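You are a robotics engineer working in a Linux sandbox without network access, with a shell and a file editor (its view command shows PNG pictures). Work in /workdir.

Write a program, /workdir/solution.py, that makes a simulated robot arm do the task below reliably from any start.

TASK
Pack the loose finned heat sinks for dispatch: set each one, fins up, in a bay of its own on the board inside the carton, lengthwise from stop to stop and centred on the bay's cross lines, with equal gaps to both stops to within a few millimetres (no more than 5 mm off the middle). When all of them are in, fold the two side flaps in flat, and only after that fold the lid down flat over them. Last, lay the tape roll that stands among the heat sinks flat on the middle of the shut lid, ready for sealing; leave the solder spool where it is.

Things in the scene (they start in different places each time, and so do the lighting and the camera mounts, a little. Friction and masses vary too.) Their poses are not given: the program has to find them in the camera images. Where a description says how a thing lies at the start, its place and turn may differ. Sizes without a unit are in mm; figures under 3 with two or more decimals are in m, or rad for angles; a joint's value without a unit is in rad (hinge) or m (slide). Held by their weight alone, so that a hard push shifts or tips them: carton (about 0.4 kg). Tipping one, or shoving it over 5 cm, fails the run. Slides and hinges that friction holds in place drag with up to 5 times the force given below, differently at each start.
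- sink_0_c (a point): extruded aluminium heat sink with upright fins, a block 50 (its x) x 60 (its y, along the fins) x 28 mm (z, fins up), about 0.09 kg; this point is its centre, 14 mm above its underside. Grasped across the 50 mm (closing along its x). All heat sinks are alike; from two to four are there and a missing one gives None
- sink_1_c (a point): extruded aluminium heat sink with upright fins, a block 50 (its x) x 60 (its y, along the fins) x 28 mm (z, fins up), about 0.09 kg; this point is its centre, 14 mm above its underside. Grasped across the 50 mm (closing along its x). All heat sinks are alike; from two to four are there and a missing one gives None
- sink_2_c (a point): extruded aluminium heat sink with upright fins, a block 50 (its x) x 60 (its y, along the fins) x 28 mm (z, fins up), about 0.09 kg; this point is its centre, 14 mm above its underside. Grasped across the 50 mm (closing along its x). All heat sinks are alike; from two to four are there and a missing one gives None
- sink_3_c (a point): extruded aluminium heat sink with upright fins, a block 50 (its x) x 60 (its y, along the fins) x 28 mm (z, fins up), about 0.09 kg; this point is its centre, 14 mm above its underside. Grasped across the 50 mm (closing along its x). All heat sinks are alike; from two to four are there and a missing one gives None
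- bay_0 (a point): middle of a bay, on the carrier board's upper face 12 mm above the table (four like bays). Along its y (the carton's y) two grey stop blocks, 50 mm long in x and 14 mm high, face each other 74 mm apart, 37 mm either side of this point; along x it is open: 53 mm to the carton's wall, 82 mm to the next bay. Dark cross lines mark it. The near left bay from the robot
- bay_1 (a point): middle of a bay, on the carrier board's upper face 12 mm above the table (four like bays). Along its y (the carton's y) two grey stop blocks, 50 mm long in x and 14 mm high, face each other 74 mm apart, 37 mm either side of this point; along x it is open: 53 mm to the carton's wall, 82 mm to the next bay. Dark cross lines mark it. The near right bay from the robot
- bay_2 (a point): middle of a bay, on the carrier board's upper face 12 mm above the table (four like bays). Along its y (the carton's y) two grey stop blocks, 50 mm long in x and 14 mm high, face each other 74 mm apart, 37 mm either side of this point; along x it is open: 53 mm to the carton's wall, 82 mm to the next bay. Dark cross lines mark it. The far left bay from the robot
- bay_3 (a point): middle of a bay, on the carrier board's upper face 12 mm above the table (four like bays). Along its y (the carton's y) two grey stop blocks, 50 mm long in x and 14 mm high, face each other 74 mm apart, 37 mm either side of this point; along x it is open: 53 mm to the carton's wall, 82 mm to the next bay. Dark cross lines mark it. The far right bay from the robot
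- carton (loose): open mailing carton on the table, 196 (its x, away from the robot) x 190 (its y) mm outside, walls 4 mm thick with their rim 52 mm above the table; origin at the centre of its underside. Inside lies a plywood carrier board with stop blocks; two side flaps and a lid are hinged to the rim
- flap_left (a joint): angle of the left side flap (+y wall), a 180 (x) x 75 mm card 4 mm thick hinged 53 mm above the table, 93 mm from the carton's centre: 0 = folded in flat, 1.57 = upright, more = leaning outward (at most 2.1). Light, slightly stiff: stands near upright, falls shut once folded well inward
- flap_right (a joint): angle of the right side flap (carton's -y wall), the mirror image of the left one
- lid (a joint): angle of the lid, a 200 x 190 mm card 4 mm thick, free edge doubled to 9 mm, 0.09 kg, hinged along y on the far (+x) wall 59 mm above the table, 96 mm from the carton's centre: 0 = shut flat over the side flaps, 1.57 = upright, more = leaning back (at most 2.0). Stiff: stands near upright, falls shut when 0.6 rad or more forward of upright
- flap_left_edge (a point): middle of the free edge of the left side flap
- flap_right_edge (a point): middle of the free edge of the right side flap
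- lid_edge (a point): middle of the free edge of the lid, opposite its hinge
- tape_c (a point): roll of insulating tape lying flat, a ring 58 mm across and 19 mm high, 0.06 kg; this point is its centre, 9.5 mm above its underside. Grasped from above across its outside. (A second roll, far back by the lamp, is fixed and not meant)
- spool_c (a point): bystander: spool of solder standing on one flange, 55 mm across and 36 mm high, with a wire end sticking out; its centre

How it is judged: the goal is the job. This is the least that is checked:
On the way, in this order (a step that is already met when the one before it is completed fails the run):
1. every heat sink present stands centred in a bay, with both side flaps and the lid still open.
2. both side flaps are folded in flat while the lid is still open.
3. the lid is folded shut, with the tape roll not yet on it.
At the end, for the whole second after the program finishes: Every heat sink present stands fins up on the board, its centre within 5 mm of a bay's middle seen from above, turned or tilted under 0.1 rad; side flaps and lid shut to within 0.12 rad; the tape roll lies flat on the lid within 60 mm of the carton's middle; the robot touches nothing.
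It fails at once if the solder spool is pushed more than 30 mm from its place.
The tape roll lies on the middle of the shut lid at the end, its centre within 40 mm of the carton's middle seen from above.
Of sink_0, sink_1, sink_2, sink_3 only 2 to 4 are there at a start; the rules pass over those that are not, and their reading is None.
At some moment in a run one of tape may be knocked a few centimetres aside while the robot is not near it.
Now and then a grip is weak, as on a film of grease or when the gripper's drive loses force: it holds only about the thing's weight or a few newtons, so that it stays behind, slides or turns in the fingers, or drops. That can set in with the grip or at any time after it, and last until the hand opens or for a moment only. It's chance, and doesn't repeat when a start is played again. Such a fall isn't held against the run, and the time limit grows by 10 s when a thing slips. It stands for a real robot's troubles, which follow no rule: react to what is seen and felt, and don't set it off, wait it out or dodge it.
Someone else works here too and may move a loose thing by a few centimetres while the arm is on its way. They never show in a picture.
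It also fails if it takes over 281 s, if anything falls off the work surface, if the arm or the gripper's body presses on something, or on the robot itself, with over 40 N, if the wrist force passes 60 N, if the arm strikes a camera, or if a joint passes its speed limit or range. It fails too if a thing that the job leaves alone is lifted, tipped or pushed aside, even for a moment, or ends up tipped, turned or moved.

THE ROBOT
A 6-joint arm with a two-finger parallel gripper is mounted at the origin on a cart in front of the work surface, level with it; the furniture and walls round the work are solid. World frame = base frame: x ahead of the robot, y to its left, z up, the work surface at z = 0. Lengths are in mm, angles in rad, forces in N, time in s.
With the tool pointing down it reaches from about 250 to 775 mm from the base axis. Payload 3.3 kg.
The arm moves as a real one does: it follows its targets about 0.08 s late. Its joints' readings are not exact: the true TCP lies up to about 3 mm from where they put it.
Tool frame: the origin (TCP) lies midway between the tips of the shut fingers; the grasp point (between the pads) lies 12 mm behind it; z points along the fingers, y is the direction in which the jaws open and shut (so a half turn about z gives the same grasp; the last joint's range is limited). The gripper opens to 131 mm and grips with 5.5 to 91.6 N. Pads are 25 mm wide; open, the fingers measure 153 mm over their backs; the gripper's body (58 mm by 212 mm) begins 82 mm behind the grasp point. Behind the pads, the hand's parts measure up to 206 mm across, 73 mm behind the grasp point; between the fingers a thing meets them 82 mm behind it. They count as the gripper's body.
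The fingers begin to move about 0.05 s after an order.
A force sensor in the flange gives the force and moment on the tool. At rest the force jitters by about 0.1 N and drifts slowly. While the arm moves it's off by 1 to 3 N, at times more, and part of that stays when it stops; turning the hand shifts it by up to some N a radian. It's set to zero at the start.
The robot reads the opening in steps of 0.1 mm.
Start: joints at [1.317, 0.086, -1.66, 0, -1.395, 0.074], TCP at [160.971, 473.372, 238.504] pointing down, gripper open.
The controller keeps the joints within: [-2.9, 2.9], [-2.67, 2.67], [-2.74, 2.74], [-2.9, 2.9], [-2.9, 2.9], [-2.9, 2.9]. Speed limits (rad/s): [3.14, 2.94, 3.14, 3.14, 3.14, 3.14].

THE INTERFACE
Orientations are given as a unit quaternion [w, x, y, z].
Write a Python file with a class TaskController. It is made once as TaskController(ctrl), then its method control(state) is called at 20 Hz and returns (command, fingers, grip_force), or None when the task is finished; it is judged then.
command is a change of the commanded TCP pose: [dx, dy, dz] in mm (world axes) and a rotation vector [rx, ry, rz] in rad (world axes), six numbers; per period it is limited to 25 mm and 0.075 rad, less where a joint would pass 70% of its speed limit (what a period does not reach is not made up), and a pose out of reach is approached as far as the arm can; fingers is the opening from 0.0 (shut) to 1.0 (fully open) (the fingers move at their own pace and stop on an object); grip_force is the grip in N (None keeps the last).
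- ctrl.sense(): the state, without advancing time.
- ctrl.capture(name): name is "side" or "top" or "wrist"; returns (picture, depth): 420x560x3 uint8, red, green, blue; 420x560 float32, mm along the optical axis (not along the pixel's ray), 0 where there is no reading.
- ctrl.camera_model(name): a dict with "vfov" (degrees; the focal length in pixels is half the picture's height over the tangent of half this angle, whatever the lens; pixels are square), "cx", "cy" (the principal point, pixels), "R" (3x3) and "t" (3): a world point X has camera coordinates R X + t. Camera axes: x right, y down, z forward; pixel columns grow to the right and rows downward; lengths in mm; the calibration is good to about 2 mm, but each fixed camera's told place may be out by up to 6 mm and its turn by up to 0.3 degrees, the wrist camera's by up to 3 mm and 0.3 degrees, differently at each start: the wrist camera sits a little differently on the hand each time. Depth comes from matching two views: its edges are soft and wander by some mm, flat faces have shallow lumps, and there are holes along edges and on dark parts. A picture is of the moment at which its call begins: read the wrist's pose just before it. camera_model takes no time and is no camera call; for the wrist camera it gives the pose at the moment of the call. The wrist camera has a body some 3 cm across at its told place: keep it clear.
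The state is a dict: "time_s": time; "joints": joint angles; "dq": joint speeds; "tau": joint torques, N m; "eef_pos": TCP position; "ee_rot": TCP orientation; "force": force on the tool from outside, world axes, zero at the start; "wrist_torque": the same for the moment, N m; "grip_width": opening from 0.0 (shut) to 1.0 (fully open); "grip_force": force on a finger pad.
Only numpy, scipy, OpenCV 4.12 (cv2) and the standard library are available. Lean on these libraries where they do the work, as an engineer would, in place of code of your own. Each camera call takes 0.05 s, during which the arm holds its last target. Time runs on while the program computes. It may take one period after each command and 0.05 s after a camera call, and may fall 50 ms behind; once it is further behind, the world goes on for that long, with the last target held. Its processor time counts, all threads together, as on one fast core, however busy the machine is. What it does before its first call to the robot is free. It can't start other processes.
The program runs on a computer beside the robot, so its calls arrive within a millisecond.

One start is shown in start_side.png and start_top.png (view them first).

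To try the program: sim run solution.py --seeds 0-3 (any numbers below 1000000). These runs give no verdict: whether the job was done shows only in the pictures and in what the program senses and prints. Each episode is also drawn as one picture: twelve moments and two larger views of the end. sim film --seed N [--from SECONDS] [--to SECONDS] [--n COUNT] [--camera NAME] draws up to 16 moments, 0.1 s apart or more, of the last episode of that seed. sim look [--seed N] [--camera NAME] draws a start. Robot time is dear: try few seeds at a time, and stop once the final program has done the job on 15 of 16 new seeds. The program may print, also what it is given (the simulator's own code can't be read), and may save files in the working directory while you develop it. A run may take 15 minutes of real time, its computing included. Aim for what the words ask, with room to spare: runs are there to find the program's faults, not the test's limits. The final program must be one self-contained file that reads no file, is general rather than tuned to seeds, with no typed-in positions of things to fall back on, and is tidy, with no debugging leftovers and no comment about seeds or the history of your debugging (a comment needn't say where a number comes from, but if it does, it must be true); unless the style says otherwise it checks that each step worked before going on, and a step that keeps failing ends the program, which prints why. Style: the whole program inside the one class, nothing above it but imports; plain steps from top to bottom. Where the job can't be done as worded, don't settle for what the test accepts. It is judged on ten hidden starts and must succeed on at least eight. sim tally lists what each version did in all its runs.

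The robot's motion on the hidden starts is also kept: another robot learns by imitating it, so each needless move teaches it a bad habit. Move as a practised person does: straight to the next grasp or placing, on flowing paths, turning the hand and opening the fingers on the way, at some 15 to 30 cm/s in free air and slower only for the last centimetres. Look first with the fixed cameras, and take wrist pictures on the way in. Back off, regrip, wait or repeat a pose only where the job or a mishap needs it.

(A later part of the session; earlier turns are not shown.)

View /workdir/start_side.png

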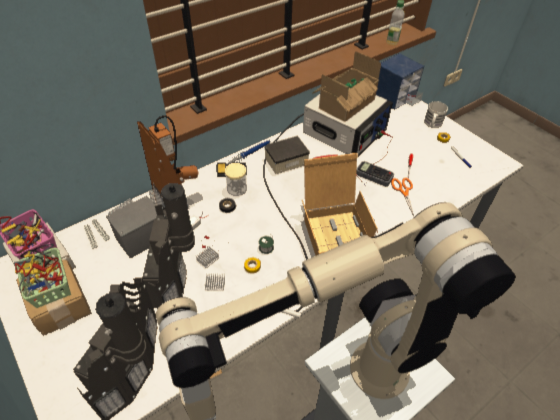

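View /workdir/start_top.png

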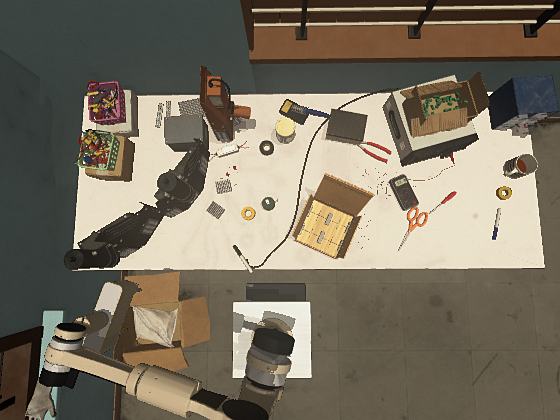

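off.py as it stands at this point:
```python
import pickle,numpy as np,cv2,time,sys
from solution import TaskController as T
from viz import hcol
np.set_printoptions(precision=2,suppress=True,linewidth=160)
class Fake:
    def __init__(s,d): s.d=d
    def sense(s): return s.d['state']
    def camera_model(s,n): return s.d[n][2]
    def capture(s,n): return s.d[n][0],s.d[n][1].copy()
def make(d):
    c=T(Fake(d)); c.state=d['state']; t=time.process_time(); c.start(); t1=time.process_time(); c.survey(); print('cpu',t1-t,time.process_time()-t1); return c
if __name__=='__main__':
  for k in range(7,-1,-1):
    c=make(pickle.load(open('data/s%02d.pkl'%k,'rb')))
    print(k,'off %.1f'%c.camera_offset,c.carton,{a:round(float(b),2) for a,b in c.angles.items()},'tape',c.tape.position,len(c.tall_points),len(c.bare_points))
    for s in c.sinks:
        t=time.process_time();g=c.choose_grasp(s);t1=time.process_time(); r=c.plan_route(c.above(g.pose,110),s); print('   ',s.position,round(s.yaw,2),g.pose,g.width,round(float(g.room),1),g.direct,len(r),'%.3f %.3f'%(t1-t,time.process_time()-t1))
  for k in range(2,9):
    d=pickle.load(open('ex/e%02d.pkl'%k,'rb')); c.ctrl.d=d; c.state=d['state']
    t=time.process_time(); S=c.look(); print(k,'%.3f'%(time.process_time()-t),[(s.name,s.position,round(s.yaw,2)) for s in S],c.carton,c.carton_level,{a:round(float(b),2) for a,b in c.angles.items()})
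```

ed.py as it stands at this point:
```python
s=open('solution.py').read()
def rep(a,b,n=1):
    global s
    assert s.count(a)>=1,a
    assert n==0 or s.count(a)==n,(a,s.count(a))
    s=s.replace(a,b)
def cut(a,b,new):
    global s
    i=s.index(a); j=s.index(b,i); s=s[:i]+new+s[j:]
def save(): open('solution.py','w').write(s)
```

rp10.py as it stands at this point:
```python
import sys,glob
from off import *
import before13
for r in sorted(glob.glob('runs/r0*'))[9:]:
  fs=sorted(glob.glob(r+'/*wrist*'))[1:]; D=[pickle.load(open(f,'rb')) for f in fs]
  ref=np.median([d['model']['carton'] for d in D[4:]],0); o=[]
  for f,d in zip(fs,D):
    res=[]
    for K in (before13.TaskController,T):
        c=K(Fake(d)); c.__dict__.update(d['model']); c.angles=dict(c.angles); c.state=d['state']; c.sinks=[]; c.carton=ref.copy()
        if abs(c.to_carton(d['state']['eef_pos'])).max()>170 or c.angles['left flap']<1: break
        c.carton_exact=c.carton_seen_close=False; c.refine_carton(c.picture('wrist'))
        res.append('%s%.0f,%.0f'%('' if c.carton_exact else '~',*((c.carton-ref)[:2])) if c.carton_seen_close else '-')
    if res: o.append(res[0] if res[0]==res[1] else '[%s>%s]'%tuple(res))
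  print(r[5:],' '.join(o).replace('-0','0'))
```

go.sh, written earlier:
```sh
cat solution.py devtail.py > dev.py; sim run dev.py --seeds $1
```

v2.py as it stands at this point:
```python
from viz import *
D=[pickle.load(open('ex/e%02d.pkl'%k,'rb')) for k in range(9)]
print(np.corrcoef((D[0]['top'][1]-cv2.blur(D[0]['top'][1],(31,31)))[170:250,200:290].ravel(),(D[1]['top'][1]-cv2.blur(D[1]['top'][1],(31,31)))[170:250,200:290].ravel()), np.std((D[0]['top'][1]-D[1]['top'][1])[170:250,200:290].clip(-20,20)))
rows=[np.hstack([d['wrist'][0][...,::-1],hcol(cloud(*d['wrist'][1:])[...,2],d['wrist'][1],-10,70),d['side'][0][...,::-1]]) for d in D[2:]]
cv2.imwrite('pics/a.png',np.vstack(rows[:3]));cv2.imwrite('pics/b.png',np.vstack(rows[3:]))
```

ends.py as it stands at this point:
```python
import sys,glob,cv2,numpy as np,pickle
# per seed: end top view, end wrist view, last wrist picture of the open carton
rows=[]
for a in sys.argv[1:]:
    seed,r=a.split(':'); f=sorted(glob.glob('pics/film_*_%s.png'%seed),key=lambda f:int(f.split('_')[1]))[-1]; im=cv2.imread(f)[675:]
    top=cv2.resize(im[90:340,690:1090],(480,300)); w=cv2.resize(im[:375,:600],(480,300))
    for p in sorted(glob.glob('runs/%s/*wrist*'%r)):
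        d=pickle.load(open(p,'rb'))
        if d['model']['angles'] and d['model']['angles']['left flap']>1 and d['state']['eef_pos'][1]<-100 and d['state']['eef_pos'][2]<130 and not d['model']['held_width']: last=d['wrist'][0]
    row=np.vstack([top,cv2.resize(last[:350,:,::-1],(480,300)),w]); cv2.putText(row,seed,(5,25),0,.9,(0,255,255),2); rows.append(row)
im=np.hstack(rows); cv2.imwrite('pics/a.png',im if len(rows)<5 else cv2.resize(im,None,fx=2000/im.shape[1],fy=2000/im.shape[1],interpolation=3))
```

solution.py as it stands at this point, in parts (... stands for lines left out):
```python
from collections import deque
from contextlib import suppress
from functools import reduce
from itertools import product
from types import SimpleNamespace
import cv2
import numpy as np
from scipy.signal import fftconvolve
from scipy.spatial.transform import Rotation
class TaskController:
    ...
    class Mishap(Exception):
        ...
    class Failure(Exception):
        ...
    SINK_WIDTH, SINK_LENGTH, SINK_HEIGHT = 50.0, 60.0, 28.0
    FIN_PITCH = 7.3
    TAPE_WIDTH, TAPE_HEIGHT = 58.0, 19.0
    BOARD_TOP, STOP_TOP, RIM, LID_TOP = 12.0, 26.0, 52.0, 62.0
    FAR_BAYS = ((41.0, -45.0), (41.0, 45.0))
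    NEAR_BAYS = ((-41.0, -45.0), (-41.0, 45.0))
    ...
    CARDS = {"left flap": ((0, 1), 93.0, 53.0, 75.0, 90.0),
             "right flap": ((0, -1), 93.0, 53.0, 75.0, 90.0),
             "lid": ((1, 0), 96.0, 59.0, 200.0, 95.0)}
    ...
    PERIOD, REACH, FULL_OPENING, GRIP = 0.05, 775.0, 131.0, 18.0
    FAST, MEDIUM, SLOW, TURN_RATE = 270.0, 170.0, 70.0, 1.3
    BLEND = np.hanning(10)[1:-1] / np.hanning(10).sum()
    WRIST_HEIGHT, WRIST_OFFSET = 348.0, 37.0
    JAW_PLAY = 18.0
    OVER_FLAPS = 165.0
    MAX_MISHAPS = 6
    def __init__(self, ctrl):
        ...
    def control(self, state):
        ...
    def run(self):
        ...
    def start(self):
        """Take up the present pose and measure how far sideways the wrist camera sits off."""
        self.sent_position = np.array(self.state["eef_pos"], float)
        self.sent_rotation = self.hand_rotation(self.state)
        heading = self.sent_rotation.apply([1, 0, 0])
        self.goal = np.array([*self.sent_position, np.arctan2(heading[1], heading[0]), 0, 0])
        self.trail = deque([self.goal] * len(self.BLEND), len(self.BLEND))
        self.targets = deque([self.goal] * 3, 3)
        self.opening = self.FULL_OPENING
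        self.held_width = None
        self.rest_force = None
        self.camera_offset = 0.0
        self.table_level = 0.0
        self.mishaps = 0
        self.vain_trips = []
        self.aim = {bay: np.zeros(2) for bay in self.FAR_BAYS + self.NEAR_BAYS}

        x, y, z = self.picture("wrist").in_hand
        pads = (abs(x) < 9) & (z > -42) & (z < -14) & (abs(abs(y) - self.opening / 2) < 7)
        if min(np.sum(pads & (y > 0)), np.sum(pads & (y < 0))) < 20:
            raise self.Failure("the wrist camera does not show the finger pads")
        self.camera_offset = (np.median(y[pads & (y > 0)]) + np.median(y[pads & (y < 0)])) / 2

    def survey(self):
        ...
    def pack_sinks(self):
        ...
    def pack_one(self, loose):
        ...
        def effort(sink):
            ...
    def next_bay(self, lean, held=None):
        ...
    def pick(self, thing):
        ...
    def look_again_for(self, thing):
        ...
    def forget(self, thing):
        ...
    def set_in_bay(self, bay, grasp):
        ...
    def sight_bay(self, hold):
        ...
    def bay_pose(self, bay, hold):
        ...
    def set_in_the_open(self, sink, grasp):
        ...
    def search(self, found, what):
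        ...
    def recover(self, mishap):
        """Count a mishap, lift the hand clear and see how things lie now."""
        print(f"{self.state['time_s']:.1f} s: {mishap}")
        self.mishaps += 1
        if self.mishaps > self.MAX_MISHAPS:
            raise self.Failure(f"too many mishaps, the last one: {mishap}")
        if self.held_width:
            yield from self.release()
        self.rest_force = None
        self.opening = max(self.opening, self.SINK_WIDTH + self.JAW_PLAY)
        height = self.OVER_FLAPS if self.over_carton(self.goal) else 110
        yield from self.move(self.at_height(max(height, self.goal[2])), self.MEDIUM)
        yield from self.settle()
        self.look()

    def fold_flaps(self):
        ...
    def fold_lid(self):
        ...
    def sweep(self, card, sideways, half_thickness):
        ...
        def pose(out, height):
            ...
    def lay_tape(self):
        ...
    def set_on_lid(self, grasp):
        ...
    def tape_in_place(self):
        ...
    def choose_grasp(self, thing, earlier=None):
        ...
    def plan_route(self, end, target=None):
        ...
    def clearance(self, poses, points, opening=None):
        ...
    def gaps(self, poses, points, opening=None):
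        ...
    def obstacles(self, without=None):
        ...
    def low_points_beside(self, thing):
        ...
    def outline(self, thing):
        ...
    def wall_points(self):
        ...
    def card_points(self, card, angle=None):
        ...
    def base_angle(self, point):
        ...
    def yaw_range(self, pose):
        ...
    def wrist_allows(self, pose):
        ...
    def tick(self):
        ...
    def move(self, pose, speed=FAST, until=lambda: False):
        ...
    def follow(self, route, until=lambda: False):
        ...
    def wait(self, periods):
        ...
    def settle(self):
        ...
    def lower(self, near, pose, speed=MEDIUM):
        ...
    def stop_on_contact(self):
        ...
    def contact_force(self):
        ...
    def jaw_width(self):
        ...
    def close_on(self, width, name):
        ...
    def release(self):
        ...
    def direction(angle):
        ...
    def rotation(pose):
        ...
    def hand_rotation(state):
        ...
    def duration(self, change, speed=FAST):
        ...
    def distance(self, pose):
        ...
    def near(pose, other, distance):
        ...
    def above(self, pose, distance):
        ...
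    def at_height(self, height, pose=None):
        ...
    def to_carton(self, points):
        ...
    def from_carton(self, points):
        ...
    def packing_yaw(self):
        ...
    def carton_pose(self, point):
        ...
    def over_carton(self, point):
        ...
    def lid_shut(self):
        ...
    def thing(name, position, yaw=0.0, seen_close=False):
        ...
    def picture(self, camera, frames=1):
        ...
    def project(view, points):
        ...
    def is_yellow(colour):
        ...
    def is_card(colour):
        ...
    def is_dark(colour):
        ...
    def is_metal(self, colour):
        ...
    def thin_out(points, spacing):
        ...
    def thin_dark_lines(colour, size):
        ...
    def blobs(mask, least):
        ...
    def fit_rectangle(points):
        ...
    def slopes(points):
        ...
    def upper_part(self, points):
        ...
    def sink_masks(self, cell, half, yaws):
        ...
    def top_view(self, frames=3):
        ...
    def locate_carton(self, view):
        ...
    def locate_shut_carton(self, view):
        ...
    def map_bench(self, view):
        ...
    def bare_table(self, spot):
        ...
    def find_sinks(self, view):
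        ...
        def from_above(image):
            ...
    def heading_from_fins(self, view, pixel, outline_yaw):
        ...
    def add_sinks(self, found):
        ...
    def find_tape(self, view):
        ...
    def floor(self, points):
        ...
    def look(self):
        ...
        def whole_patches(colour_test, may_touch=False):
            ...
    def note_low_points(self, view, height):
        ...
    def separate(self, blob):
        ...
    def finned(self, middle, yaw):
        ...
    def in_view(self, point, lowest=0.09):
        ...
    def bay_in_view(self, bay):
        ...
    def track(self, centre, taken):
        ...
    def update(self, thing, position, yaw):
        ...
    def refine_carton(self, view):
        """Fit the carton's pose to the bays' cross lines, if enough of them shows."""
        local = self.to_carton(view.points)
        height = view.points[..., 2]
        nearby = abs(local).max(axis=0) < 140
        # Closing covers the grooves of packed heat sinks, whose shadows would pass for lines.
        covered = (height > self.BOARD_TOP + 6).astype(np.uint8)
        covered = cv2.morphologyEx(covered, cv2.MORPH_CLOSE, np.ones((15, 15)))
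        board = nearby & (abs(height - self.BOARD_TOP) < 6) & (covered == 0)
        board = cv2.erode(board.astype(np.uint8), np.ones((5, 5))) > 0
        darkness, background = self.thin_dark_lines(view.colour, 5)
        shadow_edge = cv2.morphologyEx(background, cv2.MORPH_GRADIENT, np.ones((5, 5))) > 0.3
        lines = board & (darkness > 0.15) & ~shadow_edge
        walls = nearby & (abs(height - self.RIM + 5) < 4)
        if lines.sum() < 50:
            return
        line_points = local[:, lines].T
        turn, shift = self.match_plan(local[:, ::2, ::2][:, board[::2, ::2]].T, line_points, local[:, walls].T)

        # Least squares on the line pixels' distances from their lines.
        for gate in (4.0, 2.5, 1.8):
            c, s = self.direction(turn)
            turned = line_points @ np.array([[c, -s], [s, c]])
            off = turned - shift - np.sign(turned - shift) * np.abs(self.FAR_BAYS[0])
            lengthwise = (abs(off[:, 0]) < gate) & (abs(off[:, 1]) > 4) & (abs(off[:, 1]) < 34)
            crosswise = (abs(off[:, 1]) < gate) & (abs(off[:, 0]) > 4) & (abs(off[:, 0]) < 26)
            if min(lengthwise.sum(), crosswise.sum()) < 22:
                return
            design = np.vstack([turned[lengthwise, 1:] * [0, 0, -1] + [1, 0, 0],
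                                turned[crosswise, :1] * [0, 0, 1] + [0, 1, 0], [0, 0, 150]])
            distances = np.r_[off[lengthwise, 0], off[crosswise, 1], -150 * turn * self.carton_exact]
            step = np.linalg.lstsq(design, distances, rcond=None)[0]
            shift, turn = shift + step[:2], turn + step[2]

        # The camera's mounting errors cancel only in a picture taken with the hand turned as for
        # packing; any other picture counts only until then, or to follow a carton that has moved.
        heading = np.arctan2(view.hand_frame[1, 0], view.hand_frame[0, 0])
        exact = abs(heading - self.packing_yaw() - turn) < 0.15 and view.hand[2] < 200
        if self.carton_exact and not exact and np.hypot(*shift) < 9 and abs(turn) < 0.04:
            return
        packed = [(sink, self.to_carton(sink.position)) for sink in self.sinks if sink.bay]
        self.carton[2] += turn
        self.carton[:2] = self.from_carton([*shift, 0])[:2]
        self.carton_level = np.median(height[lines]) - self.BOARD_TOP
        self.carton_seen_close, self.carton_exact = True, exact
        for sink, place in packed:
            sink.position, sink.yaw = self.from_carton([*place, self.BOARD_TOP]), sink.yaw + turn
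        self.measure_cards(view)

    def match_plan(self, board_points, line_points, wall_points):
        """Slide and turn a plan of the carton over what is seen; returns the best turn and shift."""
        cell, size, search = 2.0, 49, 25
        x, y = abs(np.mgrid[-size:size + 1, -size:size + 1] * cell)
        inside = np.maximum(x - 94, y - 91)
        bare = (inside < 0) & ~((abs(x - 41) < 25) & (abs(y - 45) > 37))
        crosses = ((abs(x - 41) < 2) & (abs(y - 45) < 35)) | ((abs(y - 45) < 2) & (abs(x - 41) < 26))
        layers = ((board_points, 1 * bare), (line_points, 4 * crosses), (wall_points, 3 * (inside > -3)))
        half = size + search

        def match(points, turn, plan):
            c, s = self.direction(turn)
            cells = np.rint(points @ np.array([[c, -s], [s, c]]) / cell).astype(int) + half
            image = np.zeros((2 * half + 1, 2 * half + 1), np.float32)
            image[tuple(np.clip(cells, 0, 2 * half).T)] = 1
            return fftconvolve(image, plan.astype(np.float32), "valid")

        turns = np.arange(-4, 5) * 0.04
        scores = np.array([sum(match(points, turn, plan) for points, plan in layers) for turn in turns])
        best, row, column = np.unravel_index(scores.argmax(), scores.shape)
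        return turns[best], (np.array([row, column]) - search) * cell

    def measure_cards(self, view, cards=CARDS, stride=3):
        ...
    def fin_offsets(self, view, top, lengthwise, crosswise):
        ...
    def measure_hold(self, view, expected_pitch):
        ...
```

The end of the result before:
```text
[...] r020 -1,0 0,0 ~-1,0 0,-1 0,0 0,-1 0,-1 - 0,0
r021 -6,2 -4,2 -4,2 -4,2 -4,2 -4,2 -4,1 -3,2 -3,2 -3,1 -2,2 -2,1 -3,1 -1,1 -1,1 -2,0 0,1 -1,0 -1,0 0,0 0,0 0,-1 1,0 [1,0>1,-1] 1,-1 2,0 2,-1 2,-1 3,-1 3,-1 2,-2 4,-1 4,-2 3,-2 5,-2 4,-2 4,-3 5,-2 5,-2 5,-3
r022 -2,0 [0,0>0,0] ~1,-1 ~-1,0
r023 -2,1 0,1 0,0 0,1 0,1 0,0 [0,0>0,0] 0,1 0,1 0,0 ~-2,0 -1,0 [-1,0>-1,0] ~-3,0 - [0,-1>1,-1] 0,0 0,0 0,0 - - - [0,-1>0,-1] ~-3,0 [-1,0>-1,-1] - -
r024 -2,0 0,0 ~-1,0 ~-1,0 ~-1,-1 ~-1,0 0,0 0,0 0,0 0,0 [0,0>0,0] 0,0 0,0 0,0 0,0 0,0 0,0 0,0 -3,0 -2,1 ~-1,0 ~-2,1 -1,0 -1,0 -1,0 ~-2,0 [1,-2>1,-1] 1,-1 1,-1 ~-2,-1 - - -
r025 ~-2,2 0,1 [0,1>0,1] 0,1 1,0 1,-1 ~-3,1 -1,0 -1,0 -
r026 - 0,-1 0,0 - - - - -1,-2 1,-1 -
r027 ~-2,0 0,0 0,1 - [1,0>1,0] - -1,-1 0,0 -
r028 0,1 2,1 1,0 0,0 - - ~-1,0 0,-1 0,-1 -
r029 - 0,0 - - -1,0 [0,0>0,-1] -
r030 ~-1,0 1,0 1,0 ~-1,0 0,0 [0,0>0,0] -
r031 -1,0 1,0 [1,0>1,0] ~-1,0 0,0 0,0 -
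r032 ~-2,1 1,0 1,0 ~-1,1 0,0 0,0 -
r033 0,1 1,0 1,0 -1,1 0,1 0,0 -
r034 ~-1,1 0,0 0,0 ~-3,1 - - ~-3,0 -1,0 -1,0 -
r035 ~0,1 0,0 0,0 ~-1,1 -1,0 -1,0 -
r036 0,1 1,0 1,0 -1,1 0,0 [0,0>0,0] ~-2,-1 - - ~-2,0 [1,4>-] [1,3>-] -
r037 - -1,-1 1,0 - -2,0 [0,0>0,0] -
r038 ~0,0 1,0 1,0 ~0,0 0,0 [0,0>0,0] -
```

```bash
cd /workdir && cat > dbg5.py <<'EOF'
import sys,glob
from off import *
ims=[]
for r in ('r017','r026','r028','r029','r034','r037'):
  fs=sorted(glob.glob('runs/'+r+'/*wrist*'))[1:]; D=[pickle.load(open(f,'rb')) for f in fs]
  ref=np.median([d['model']['carton'] for d in D[4:]],0)
  for f,d in zip(fs,D):
    if not d['model']['held_width'] or d['model']['held_width']==58: continue
    c=T(Fake(d)); c.__dict__.update(d['model']); c.angles=dict(c.angles); c.state=d['state']; c.sinks=[]; c.carton=ref.copy()
    c.carton_exact=c.carton_seen_close=False; c.refine_carton(c.picture('wrist'))
    if not c.carton_seen_close:
        im=d['wrist'][0][:330,:,::-1].copy(); cv2.putText(im,f[5:16]+str(c.to_carton(d['state']['eef_pos']).round())+'%.0f'%d['state']['eef_pos'][2],(5,320),0,.6,(255,255,255)); ims.append(im)
while len(ims)%3: ims.append(ims[0]*0)
cv2.imwrite('pics/a.png',np.vstack([np.hstack(ims[i:i+3]) for i in range(0,len(ims),3)]))
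EOF
python3 dbg5.py
```

View /workdir/pics/a.png

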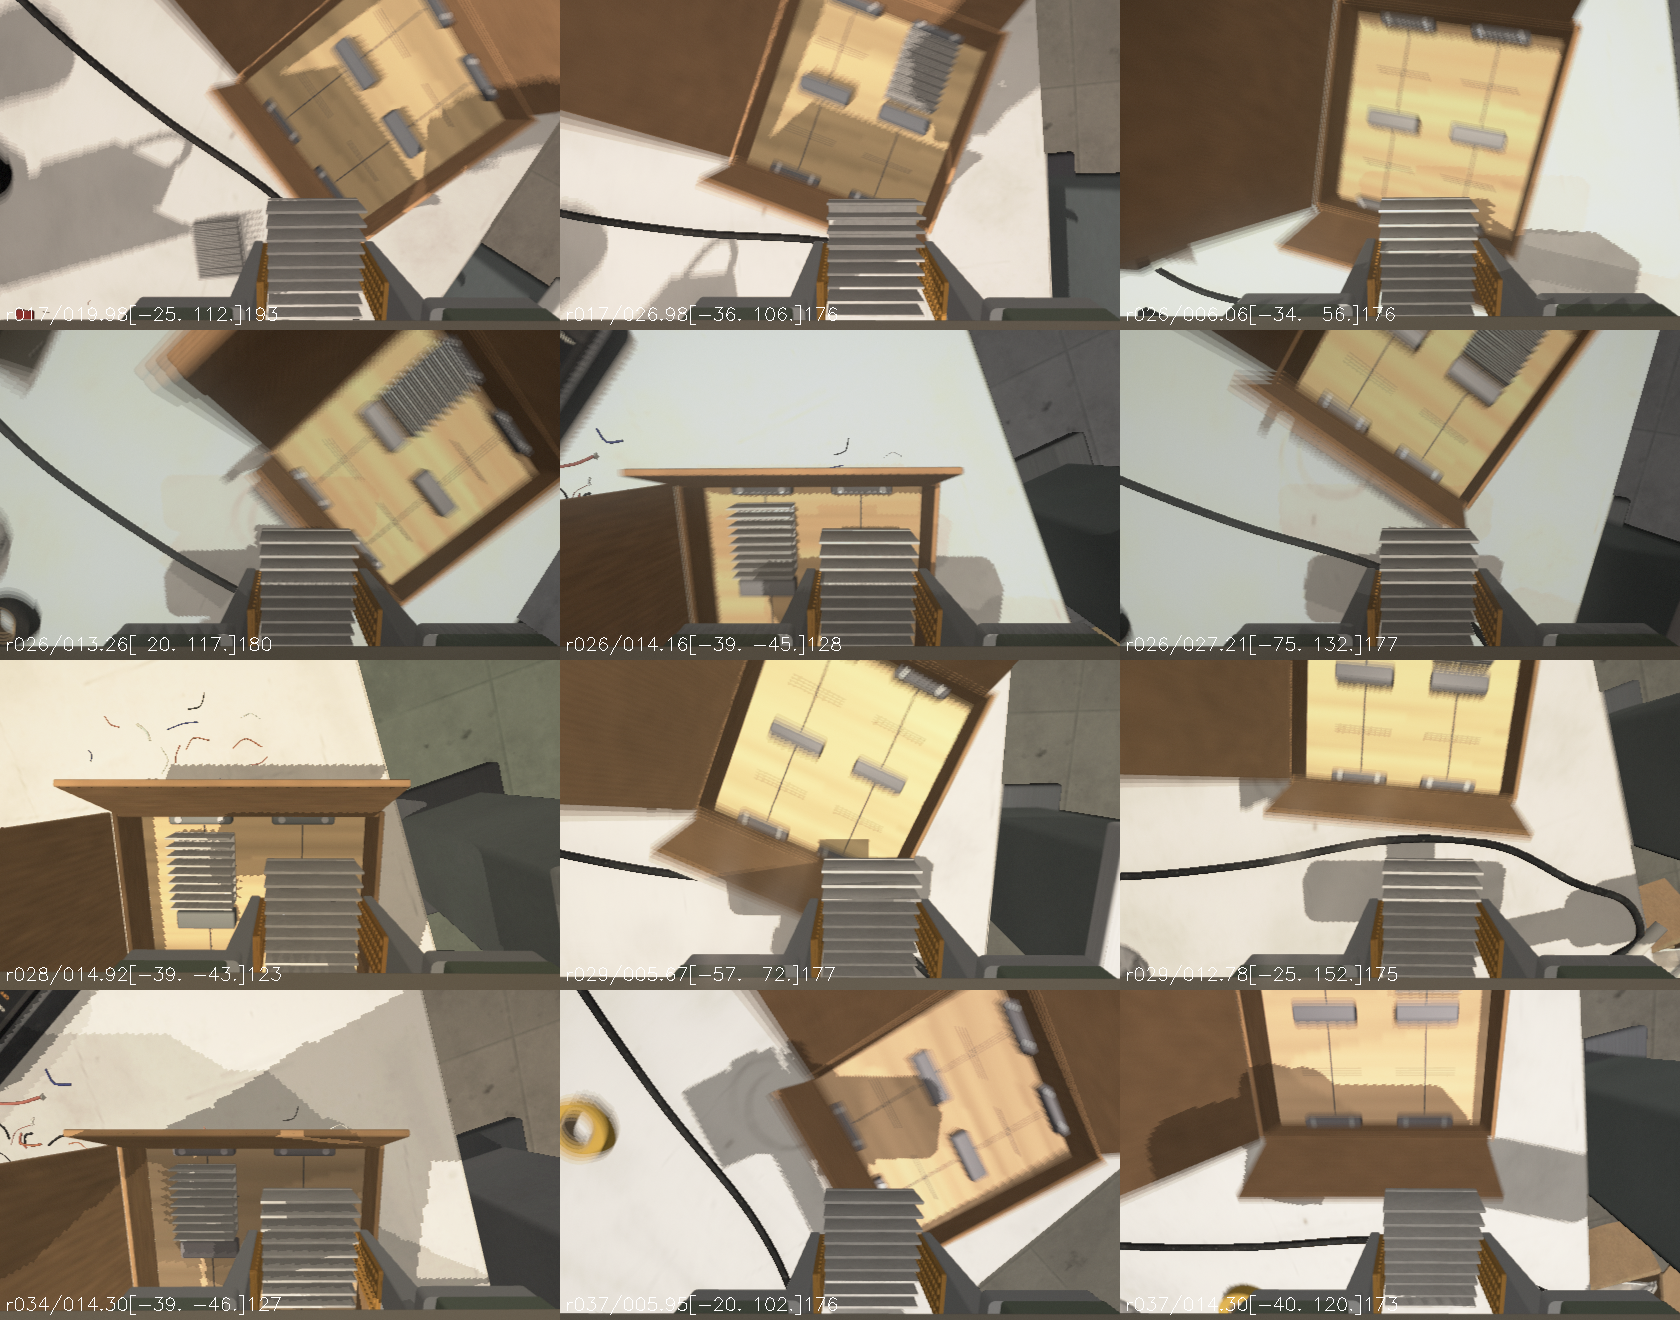

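```bash
cd /workdir && cat > rp11.py <<'EOF'
import sys,glob
from off import *
rng=np.random.default_rng(1); L=[]
for r in sorted(glob.glob('runs/r0*'))[9:]:
  if r[5:] in('r015','r021'): continue
  fs=sorted(glob.glob(r+'/*wrist*'))[1:]; D=[pickle.load(open(f,'rb')) for f in fs]
  ref=np.median([d['model']['carton'] for d in D[4:]],0)
  for f,d in zip(fs,D):
    if d['model']['held_width']!=50: continue
    out=[]
    for amp in (0,1):
        c=T(Fake(d)); c.__dict__.update(d['model']); c.angles=dict(c.angles); c.state=d['state']; c.sinks=[]; c.carton=ref+amp*np.r_[rng.uniform(-30,30,2),rng.uniform(-.05,.05)]; c0=c.carton.copy()
        c.carton_exact=c.carton_seen_close=False; M=[]; mp=c.match_plan
        def g(a,b,w): q=mp(a,b,w); M.append((len(a),len(b),len(w),*q)); return q
        c.match_plan=g; c.refine_carton(c.picture('wrist'))
        if c.carton_seen_close: break
        if not M: out.append('nolines'); continue
        nb,nl,nw,t,s=M[0]; c.carton=c0; c.carton[2]+=t; p=c.from_carton([*s,0])[:2]; out.append('%d %d %d %s %.2f'%(nb,nl,nw,(p-ref[:2]).round(),c.carton[2]-ref[2]))
    if out: print(f[5:16],' | '.join(out))
EOF
python3 rp11.py
```

```text
r011/022.25 nolines | nolines
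r013/029.32 nolines | nolines
r013/034.22 2726 70 856 [0. 0.] 0.00 | 2726 70 856 [1. 1.] -0.01
r017/019.98 7187 276 2211 [-3. -1.] 0.00 | 7187 276 2211 [-4. -0.] -0.01
r017/026.98 6030 176 2426 [-1. -2.] 0.00 | 6030 176 2426 [-0. -0.] 0.02
r020/018.84 3892 249 704 [1. 2.] 0.00 | 3892 249 704 [-0. -1.] -0.01
r023/034.21 1954 66 1412 [ 2. -0.] -0.04 | 1954 66 1412 [ 3. -2.] -0.05
r023/039.86 2370 89 926 [-2.  0.] 0.04 | 2370 89 926 [-0. -1.] 0.01
r023/040.41 1777 53 1437 [ 2. -0.] 0.00 | 1777 53 1437 [-0. -0.] 0.02
r024/049.25 4537 150 4283 [-1. -2.] 0.00 | 4537 150 4283 [0. 0.] -0.03
r026/006.06 7443 74 2630 [0. 0.] 0.00 | 7443 74 2630 [-0. -1.] 0.02
r026/013.26 nolines | nolines
r026/014.16 1891 73 1006 [-10. -24.] 0.00 | 1891 73 1006 [ -9. -24.] -0.01
r026/027.21 4889 262 981 [-3. -1.] 0.00 | 4889 262 981 [-4.  0.] -0.01
r027/016.40 4463 500 1860 [-1. -2.] 0.00 | 4463 500 1860 [-2. -2.] 0.01
r027/017.60 2316 106 1279 [ 2. -1.] 0.00 | 2316 106 1279 [ 1. -1.] 0.00
r027/024.95 5245 351 1340 [-3. -1.] 0.00 | 5245 351 1340 [-4. -1.] -0.01
r028/014.92 1931 114 1159 [ 2. -1.] 0.00 | 1931 114 1159 [ 3. -1.] -0.01
r029/005.67 7970 470 2552 [-3. -1.] 0.00 | 7970 470 2552 [-3.  1.] 0.00
r029/012.78 5104 325 1723 [-4. -0.] 0.00 | 5111 325 1723 [-3. -1.] 0.01
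r034/014.30 1999 196 1326 [0. 0.] 0.00 | 1999 196 1326 [ 1. -1.] -0.01
r036/025.32 1344 81 1501 [ 2. -1.] 0.00 | 1344 81 1501 [ 3. -0.] -0.03
r036/039.37 4593 224 5630 [0. 0.] 0.00 | 4593 224 5630 [ 1. -1.] 0.00
r037/005.95 7632 59 2610 [-6. -0.] 0.00 | 7632 59 2610 [-8.  0.] -0.01
r037/014.30 5785 301 2089 [-2.  0.] 0.00 | 5785 301 2089 [-3.  1.] -0.01
```

```bash
cd /workdir && cp solution.py before13.py && cat > p22.py <<'EOF'
from ed import *
rep('''        """Fit the carton's pose to the bays' cross lines, if enough of them shows."""''','''        """Fit the carton's pose to the bays' cross lines; without them, only follow a clear move."""''')
cut('''        if lines.sum() < 50:
            return''','''        # The camera's mounting errors''','''        board_points, line_points = local[:, ::2, ::2][:, board[::2, ::2]].T, local[:, lines].T
        wide_view = len(board_points) > 3500
        if len(line_points) < 50 and not wide_view:
            return
        rough = self.match_plan(board_points, line_points, local[:, walls].T)
        fine = self.fit_lines(line_points, *rough)
        turn, shift = fine or rough
        if not fine and not (wide_view and np.hypot(*shift) > 14):
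            return

''')
rep('''        exact = abs(heading''','''        exact = bool(fine) and abs(heading''')
rep('''        self.carton_level = np.median(height[lines]) - self.BOARD_TOP
        self.carton_seen_close, self.carton_exact = True, exact
''','''        self.carton_level = np.median(height[lines if fine else board]) - self.BOARD_TOP
        self.carton_seen_close |= bool(fine)
        self.carton_exact = exact
''')
rep('''    def match_plan(''','''    def fit_lines(self, points, turn, shift):
        """Improve a turn and shift by least squares on the cross lines; None if too little of them shows."""
        for gate in (4.0, 2.5, 1.8):
            c, s = self.direction(turn)
            turned = points @ np.array([[c, -s], [s, c]])
            off = turned - shift - np.sign(turned - shift) * np.abs(self.FAR_BAYS[0])
            lengthwise = (abs(off[:, 0]) < gate) & (abs(off[:, 1]) > 4) & (abs(off[:, 1]) < 34)
            crosswise = (abs(off[:, 1]) < gate) & (abs(off[:, 0]) > 4) & (abs(off[:, 0]) < 26)
            if min(lengthwise.sum(), crosswise.sum()) < 22:
                return None
            design = np.vstack([turned[lengthwise, 1:] * [0, 0, -1] + [1, 0, 0],
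                                turned[crosswise, :1] * [0, 0, 1] + [0, 1, 0], [0, 0, 150]])
            distances = np.r_[off[lengthwise, 0], off[crosswise, 1], -150 * turn * self.carton_exact]
            step = np.linalg.lstsq(design, distances, rcond=None)[0]
            shift, turn = shift + step[:2], turn + step[2]
        return turn, shift

    def match_plan(''')
save()
EOF
python3 p22.py; awk 'length>115{print FILENAME": "FNR": "length}' solution.py; python3 rp10.py | grep -c '\['; cat > rp12.py <<'EOF'
import sys,glob
from off import *
# any picture in which the rough match would wrongly move a carton that has not moved?
n=0
for r in sorted(glob.glob('runs/r0*'))[9:]:
  if r[5:] in('r015','r021'): continue
  fs=sorted(glob.glob(r+'/*wrist*'))[1:]; D=[pickle.load(open(f,'rb')) for f in fs]
  ref=np.median([d['model']['carton'] for d in D[4:]],0)
  for f,d in zip(fs,D):
    c=T(Fake(d)); c.__dict__.update(d['model']); c.angles=dict(c.angles); c.state=d['state']; c.sinks=[]; c.carton=ref.copy(); c.carton_exact=True; c.carton_seen_close=False
    if c.lid_shut() or not (d['model']['held_width']==50 or c.over_carton(d['state']['eef_pos'])): continue
    c.refine_carton(c.picture('wrist')); n+=1
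    if np.hypot(*(c.carton-ref)[:2])>3.5: print(f[5:16],c.carton-ref,c.carton_seen_close)
print(n)
EOF
python3 rp12.py; md5sum solution.py
```

```text
0
r016/010.30 [17.79  9.43 -0.  ] True
r017/022.77 [ 4.19 -0.07  0.01] True
382
383e5414dd17aec6964634e350732dd5  solution.py
```

```bash
cd /workdir && sh go.sh 29-33
```

```text
seed 29: ran (49.59 s, 0.19 s of it while the program computed)
  peaks (forces smoothed over 0.04 s; joint_speed as a share of its limit): {'wrist_N': 3.88, 'joint_speed': 0.32}
  printed:
    runs/r041
    41.6 s: the load slipped out of the fingers
    Done: heat sinks packed, carton shut, tape roll on the lid.
    n 4 err [array([-1.43,  0.29,  0.01]), array([-1.17,  1.95, -0.01]), array([ 0.65,  1.42, -0.03]), array([0.61, 1.48, 0.01])] tape [0.05 0.54] [0.02 0.01 0.05]
seed 30: ran (38.97 s, 0.17 s of it while the program computed)
  peaks (forces smoothed over 0.04 s; joint_speed as a share of its limit): {'wrist_N': 3.96, 'joint_speed': 0.35}
  printed:
    runs/r039
    Done: heat sinks packed, carton shut, tape roll on the lid.
    n 3 err [array([-1.01,  0.77,  0.01]), array([-0.7 , -0.03,  0.01]), array([ 0.58,  1.23, -0.  ])] tape [-0.03  0.26] [-0.04 -0.04  0.02]
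seed 31: ran (54.33 s, 0.07 s of it while the program computed)
  peaks (forces smoothed over 0.04 s; joint_speed as a share of its limit): {'wrist_N': 3.63, 'joint_speed': 0.39}; upsets: ['sink_0 was moved 18 mm at 2.0 s', 'tape knocked at 37.8 s']
  printed:
    runs/r040
    29.4 s: the load slipped out of the fingers
    32.3 s: the load slipped out of the fingers
    Done: heat sinks packed, carton shut, tape roll on the lid.
    n 4 err [array([0.1 , 0.63, 0.01]), array([-0.29,  1.11, -0.  ]), array([-0.18,  0.8 , -0.  ]), array([ 0.66,  0.61, -0.01])] tape [-0.41  0.59] [ 0.01 -0.01  0.01]
seed 32: ran (50.2 s)
  peaks (forces smoothed over 0.04 s; joint_speed as a share of its limit): {'wrist_N': 3.77, 'joint_speed': 0.34}; upsets: ['tape knocked at 25.1 s']
  printed:
    runs/r042
    Done: heat sinks packed, carton shut, tape roll on the lid.
    n 4 err [array([ 3.17, -0.04,  0.  ]), array([-0.49,  1.59, -0.01]), array([ 0.69,  1.69, -0.05]), array([0.76, 1.56, 0.  ])] tape [-0.31  0.24] [-0.   -0.01  0.04]
seed 33: ran (32.6 s)
  peaks (forces smoothed over 0.04 s; joint_speed as a share of its limit): {'wrist_N': 3.84, 'joint_speed': 0.32}; upsets: ['sink_0 was moved 18 mm at 1.9 s', 'tape knocked at 11.3 s']
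  printed:
    runs/r043
    Done: heat sinks packed, carton shut, tape roll on the lid.
    n 2 err [array([-0.11, -0.  , -0.  ]), array([ 0.16,  1.45, -0.03])] tape [-0.01  0.16] [ 0.   -0.    0.04]
seed 29 drawn, picture: /workdir/pics/film_53_29.png
seed 30 drawn, picture: /workdir/pics/film_53_30.png
seed 31 drawn, picture: /workdir/pics/film_53_31.png
seed 32 drawn, picture: /workdir/pics/film_53_32.png
seed 33 drawn, picture: /workdir/pics/film_53_33.png
5 run
```

```bash
cd /workdir && cat > ends.py <<'EOF'
import sys,glob,cv2,numpy as np,pickle,off
# per seed: end top view; last open-carton picture from above at stop height and at fin height; end wrist view
cols=[]
for a in sys.argv[1:]:
    seed,r=a.split(':'); f=sorted(glob.glob('pics/film_*_%s.png'%seed),key=lambda f:int(f.split('_')[1]))[-1]; im=cv2.imread(f)[675:]
    top=cv2.resize(im[90:340,690:1090],(400,250)); w=cv2.resize(im[:375,:600],(400,250))
    D=[pickle.load(open(p,'rb')) for p in sorted(glob.glob('runs/%s/*wrist*'%r))]
    d=[d for d in D if d['model']['angles'] and d['model']['angles']['left flap']>1 and d['state']['eef_pos'][1]<-100 and not d['model']['held_width']][-2]
    c=off.T(off.Fake(d)); c.__dict__.update(d['model']); c.state=d['state']; v=c.picture('wrist')
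    g=np.arange(-100,100,.5)+.25; X,Y=np.meshgrid(g,-g); out=[]
    for z in (26,40):
        uv=c.project(v,c.from_carton(np.stack([X,Y,X*0+z],-1).reshape(-1,3))).reshape(400,400,2); o=cv2.remap(v.colour[...,::-1],uv,None,2)
        for bx in(41,-41):
            if z==26: cv2.rectangle(o,(200+2*(bx-25),184),(200+2*(bx+25),216),(0,255,0))
            else:
                for by in (45,-45): cv2.rectangle(o,(200+2*(bx-25),200-2*(by+30)),(200+2*(bx+25),200-2*(by-30)),(0,0,255))
        out.append(o[150:250] if z==26 else o)
    col=np.vstack([top,*out,w]); cv2.putText(col,seed,(5,25),0,.9,(0,255,255),2); cols.append(col)
cv2.imwrite('pics/a.png',np.hstack(cols))
EOF
python3 ends.py 29:r041 30:r039 31:r040 32:r042 33:r043; grep -E "hold|release|carton|look" runs/r042/log.txt | awk '$1>4&&$1<28' | sed 's/array//g;s/np.float64//g' | cut -c1-260
```

View /workdir/pics/a.png

```text
6.20 carton False [ 422.41 -339.39] -0.322 0.0
6.20 hold namespace(centre=([ 0.69,  0.  , -1.86]), pitch=(-0.0), roll=0.0)
6.90 carton True [ 423.62 -343.9 ] -0.370 0.3
6.90 hold namespace(centre=([ 0.63,  0.  , -1.81]), pitch=(-0.0), roll=0.0)
7.85 release [ 444.05 -399.39   32.91   -1.94    0.32    0.  ] [-0.07  0.21  0.31] [ 0.4   2.89 -1.  ]
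8.65 carton True [ 423.62 -343.9 ] -0.370 0.3
8.65 look [ 425.23 -390.47   99.11] [('h', ([ 444.72, -399.37,   11.89]), 1.19, (41.0, -45.0), ([ 39.72, -44.1 ]))]
11.20 look [686.12 145.65 123.98] [('h', ([690.86, 153.15,   0.73]), 1.25, None, ''), ('h', ([572.98, 195.28,   0.73]), 2.97, None, '')]
11.55 look [689.62 154.61  75.46] [('h', ([691.07, 152.72,   0.93]), 1.22, None, ''), ('h', ([573.28, 194.48,   0.93]), 2.97, None, '')]
14.85 carton True [ 423.62 -343.9 ] -0.370 0.3
14.85 hold namespace(centre=([ 0.97,  0.  , -2.08]), pitch=(-0.0), roll=0.0)
15.50 carton True [ 422.27 -343.56] -0.370 -0.2
15.50 hold namespace(centre=([ 0.89,  0.  , -2.03]), pitch=(-0.0), roll=0.0)
16.45 release [ 475.38 -314.93   32.26   -1.94    0.32    0.  ] [-0.2  -0.07  0.31] [ 0.3   2.38 -0.97]
17.25 carton True [ 420.82 -343.39] -0.374 -0.0
17.25 look [ 457.04 -304.3    98.24] [('h', ([ 441.7 , -398.95,   12.  ]), 1.19, (41.0, -45.0), ([ 39.72, -44.1 ])), ('h', ([ 475.55, -314.8 ,   11.84]), 1.21, (41.0, 45.0), ([40.51, 46.59]))]
19.45 look [526.08 191.22 114.25] [('h', ([572.73, 190.87,  -1.48]), 3.0, None, '')]
19.85 look [549.26 197.56  62.51] [('h', ([572.63, 190.17,  -0.88]), 3.0, None, '')]
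23.65 carton True [ 420.82 -343.39] -0.374 -0.0
23.65 hold namespace(centre=([-0.  ,  0.  , -0.91]), pitch=(0.42), roll=0.0)
24.20 carton True [ 420.82 -343.39] -0.374 -0.0
24.20 hold namespace(centre=([-0.09,  0.  , -0.92]), pitch=(0.42), roll=0.0)
25.15 release [ 366.06 -370.75   26.4    -1.94    0.     -0.42] [0.04 0.23 0.39] [ 0.56  2.96 -1.72]
26.00 carton True [ 420.82 -343.39] -0.374 -0.0
26.00 look [ 373.15 -345.89  102.57] [('h', ([ 445.5 , -401.45,   11.81]), 1.2, (41.0, -45.0), ([ 44.17, -45.04])), ('h', ([ 367.48, -369.  ,   11.81]), 1.24, (-41.0, -45.0), ([-40.31, -43.31]))]
```

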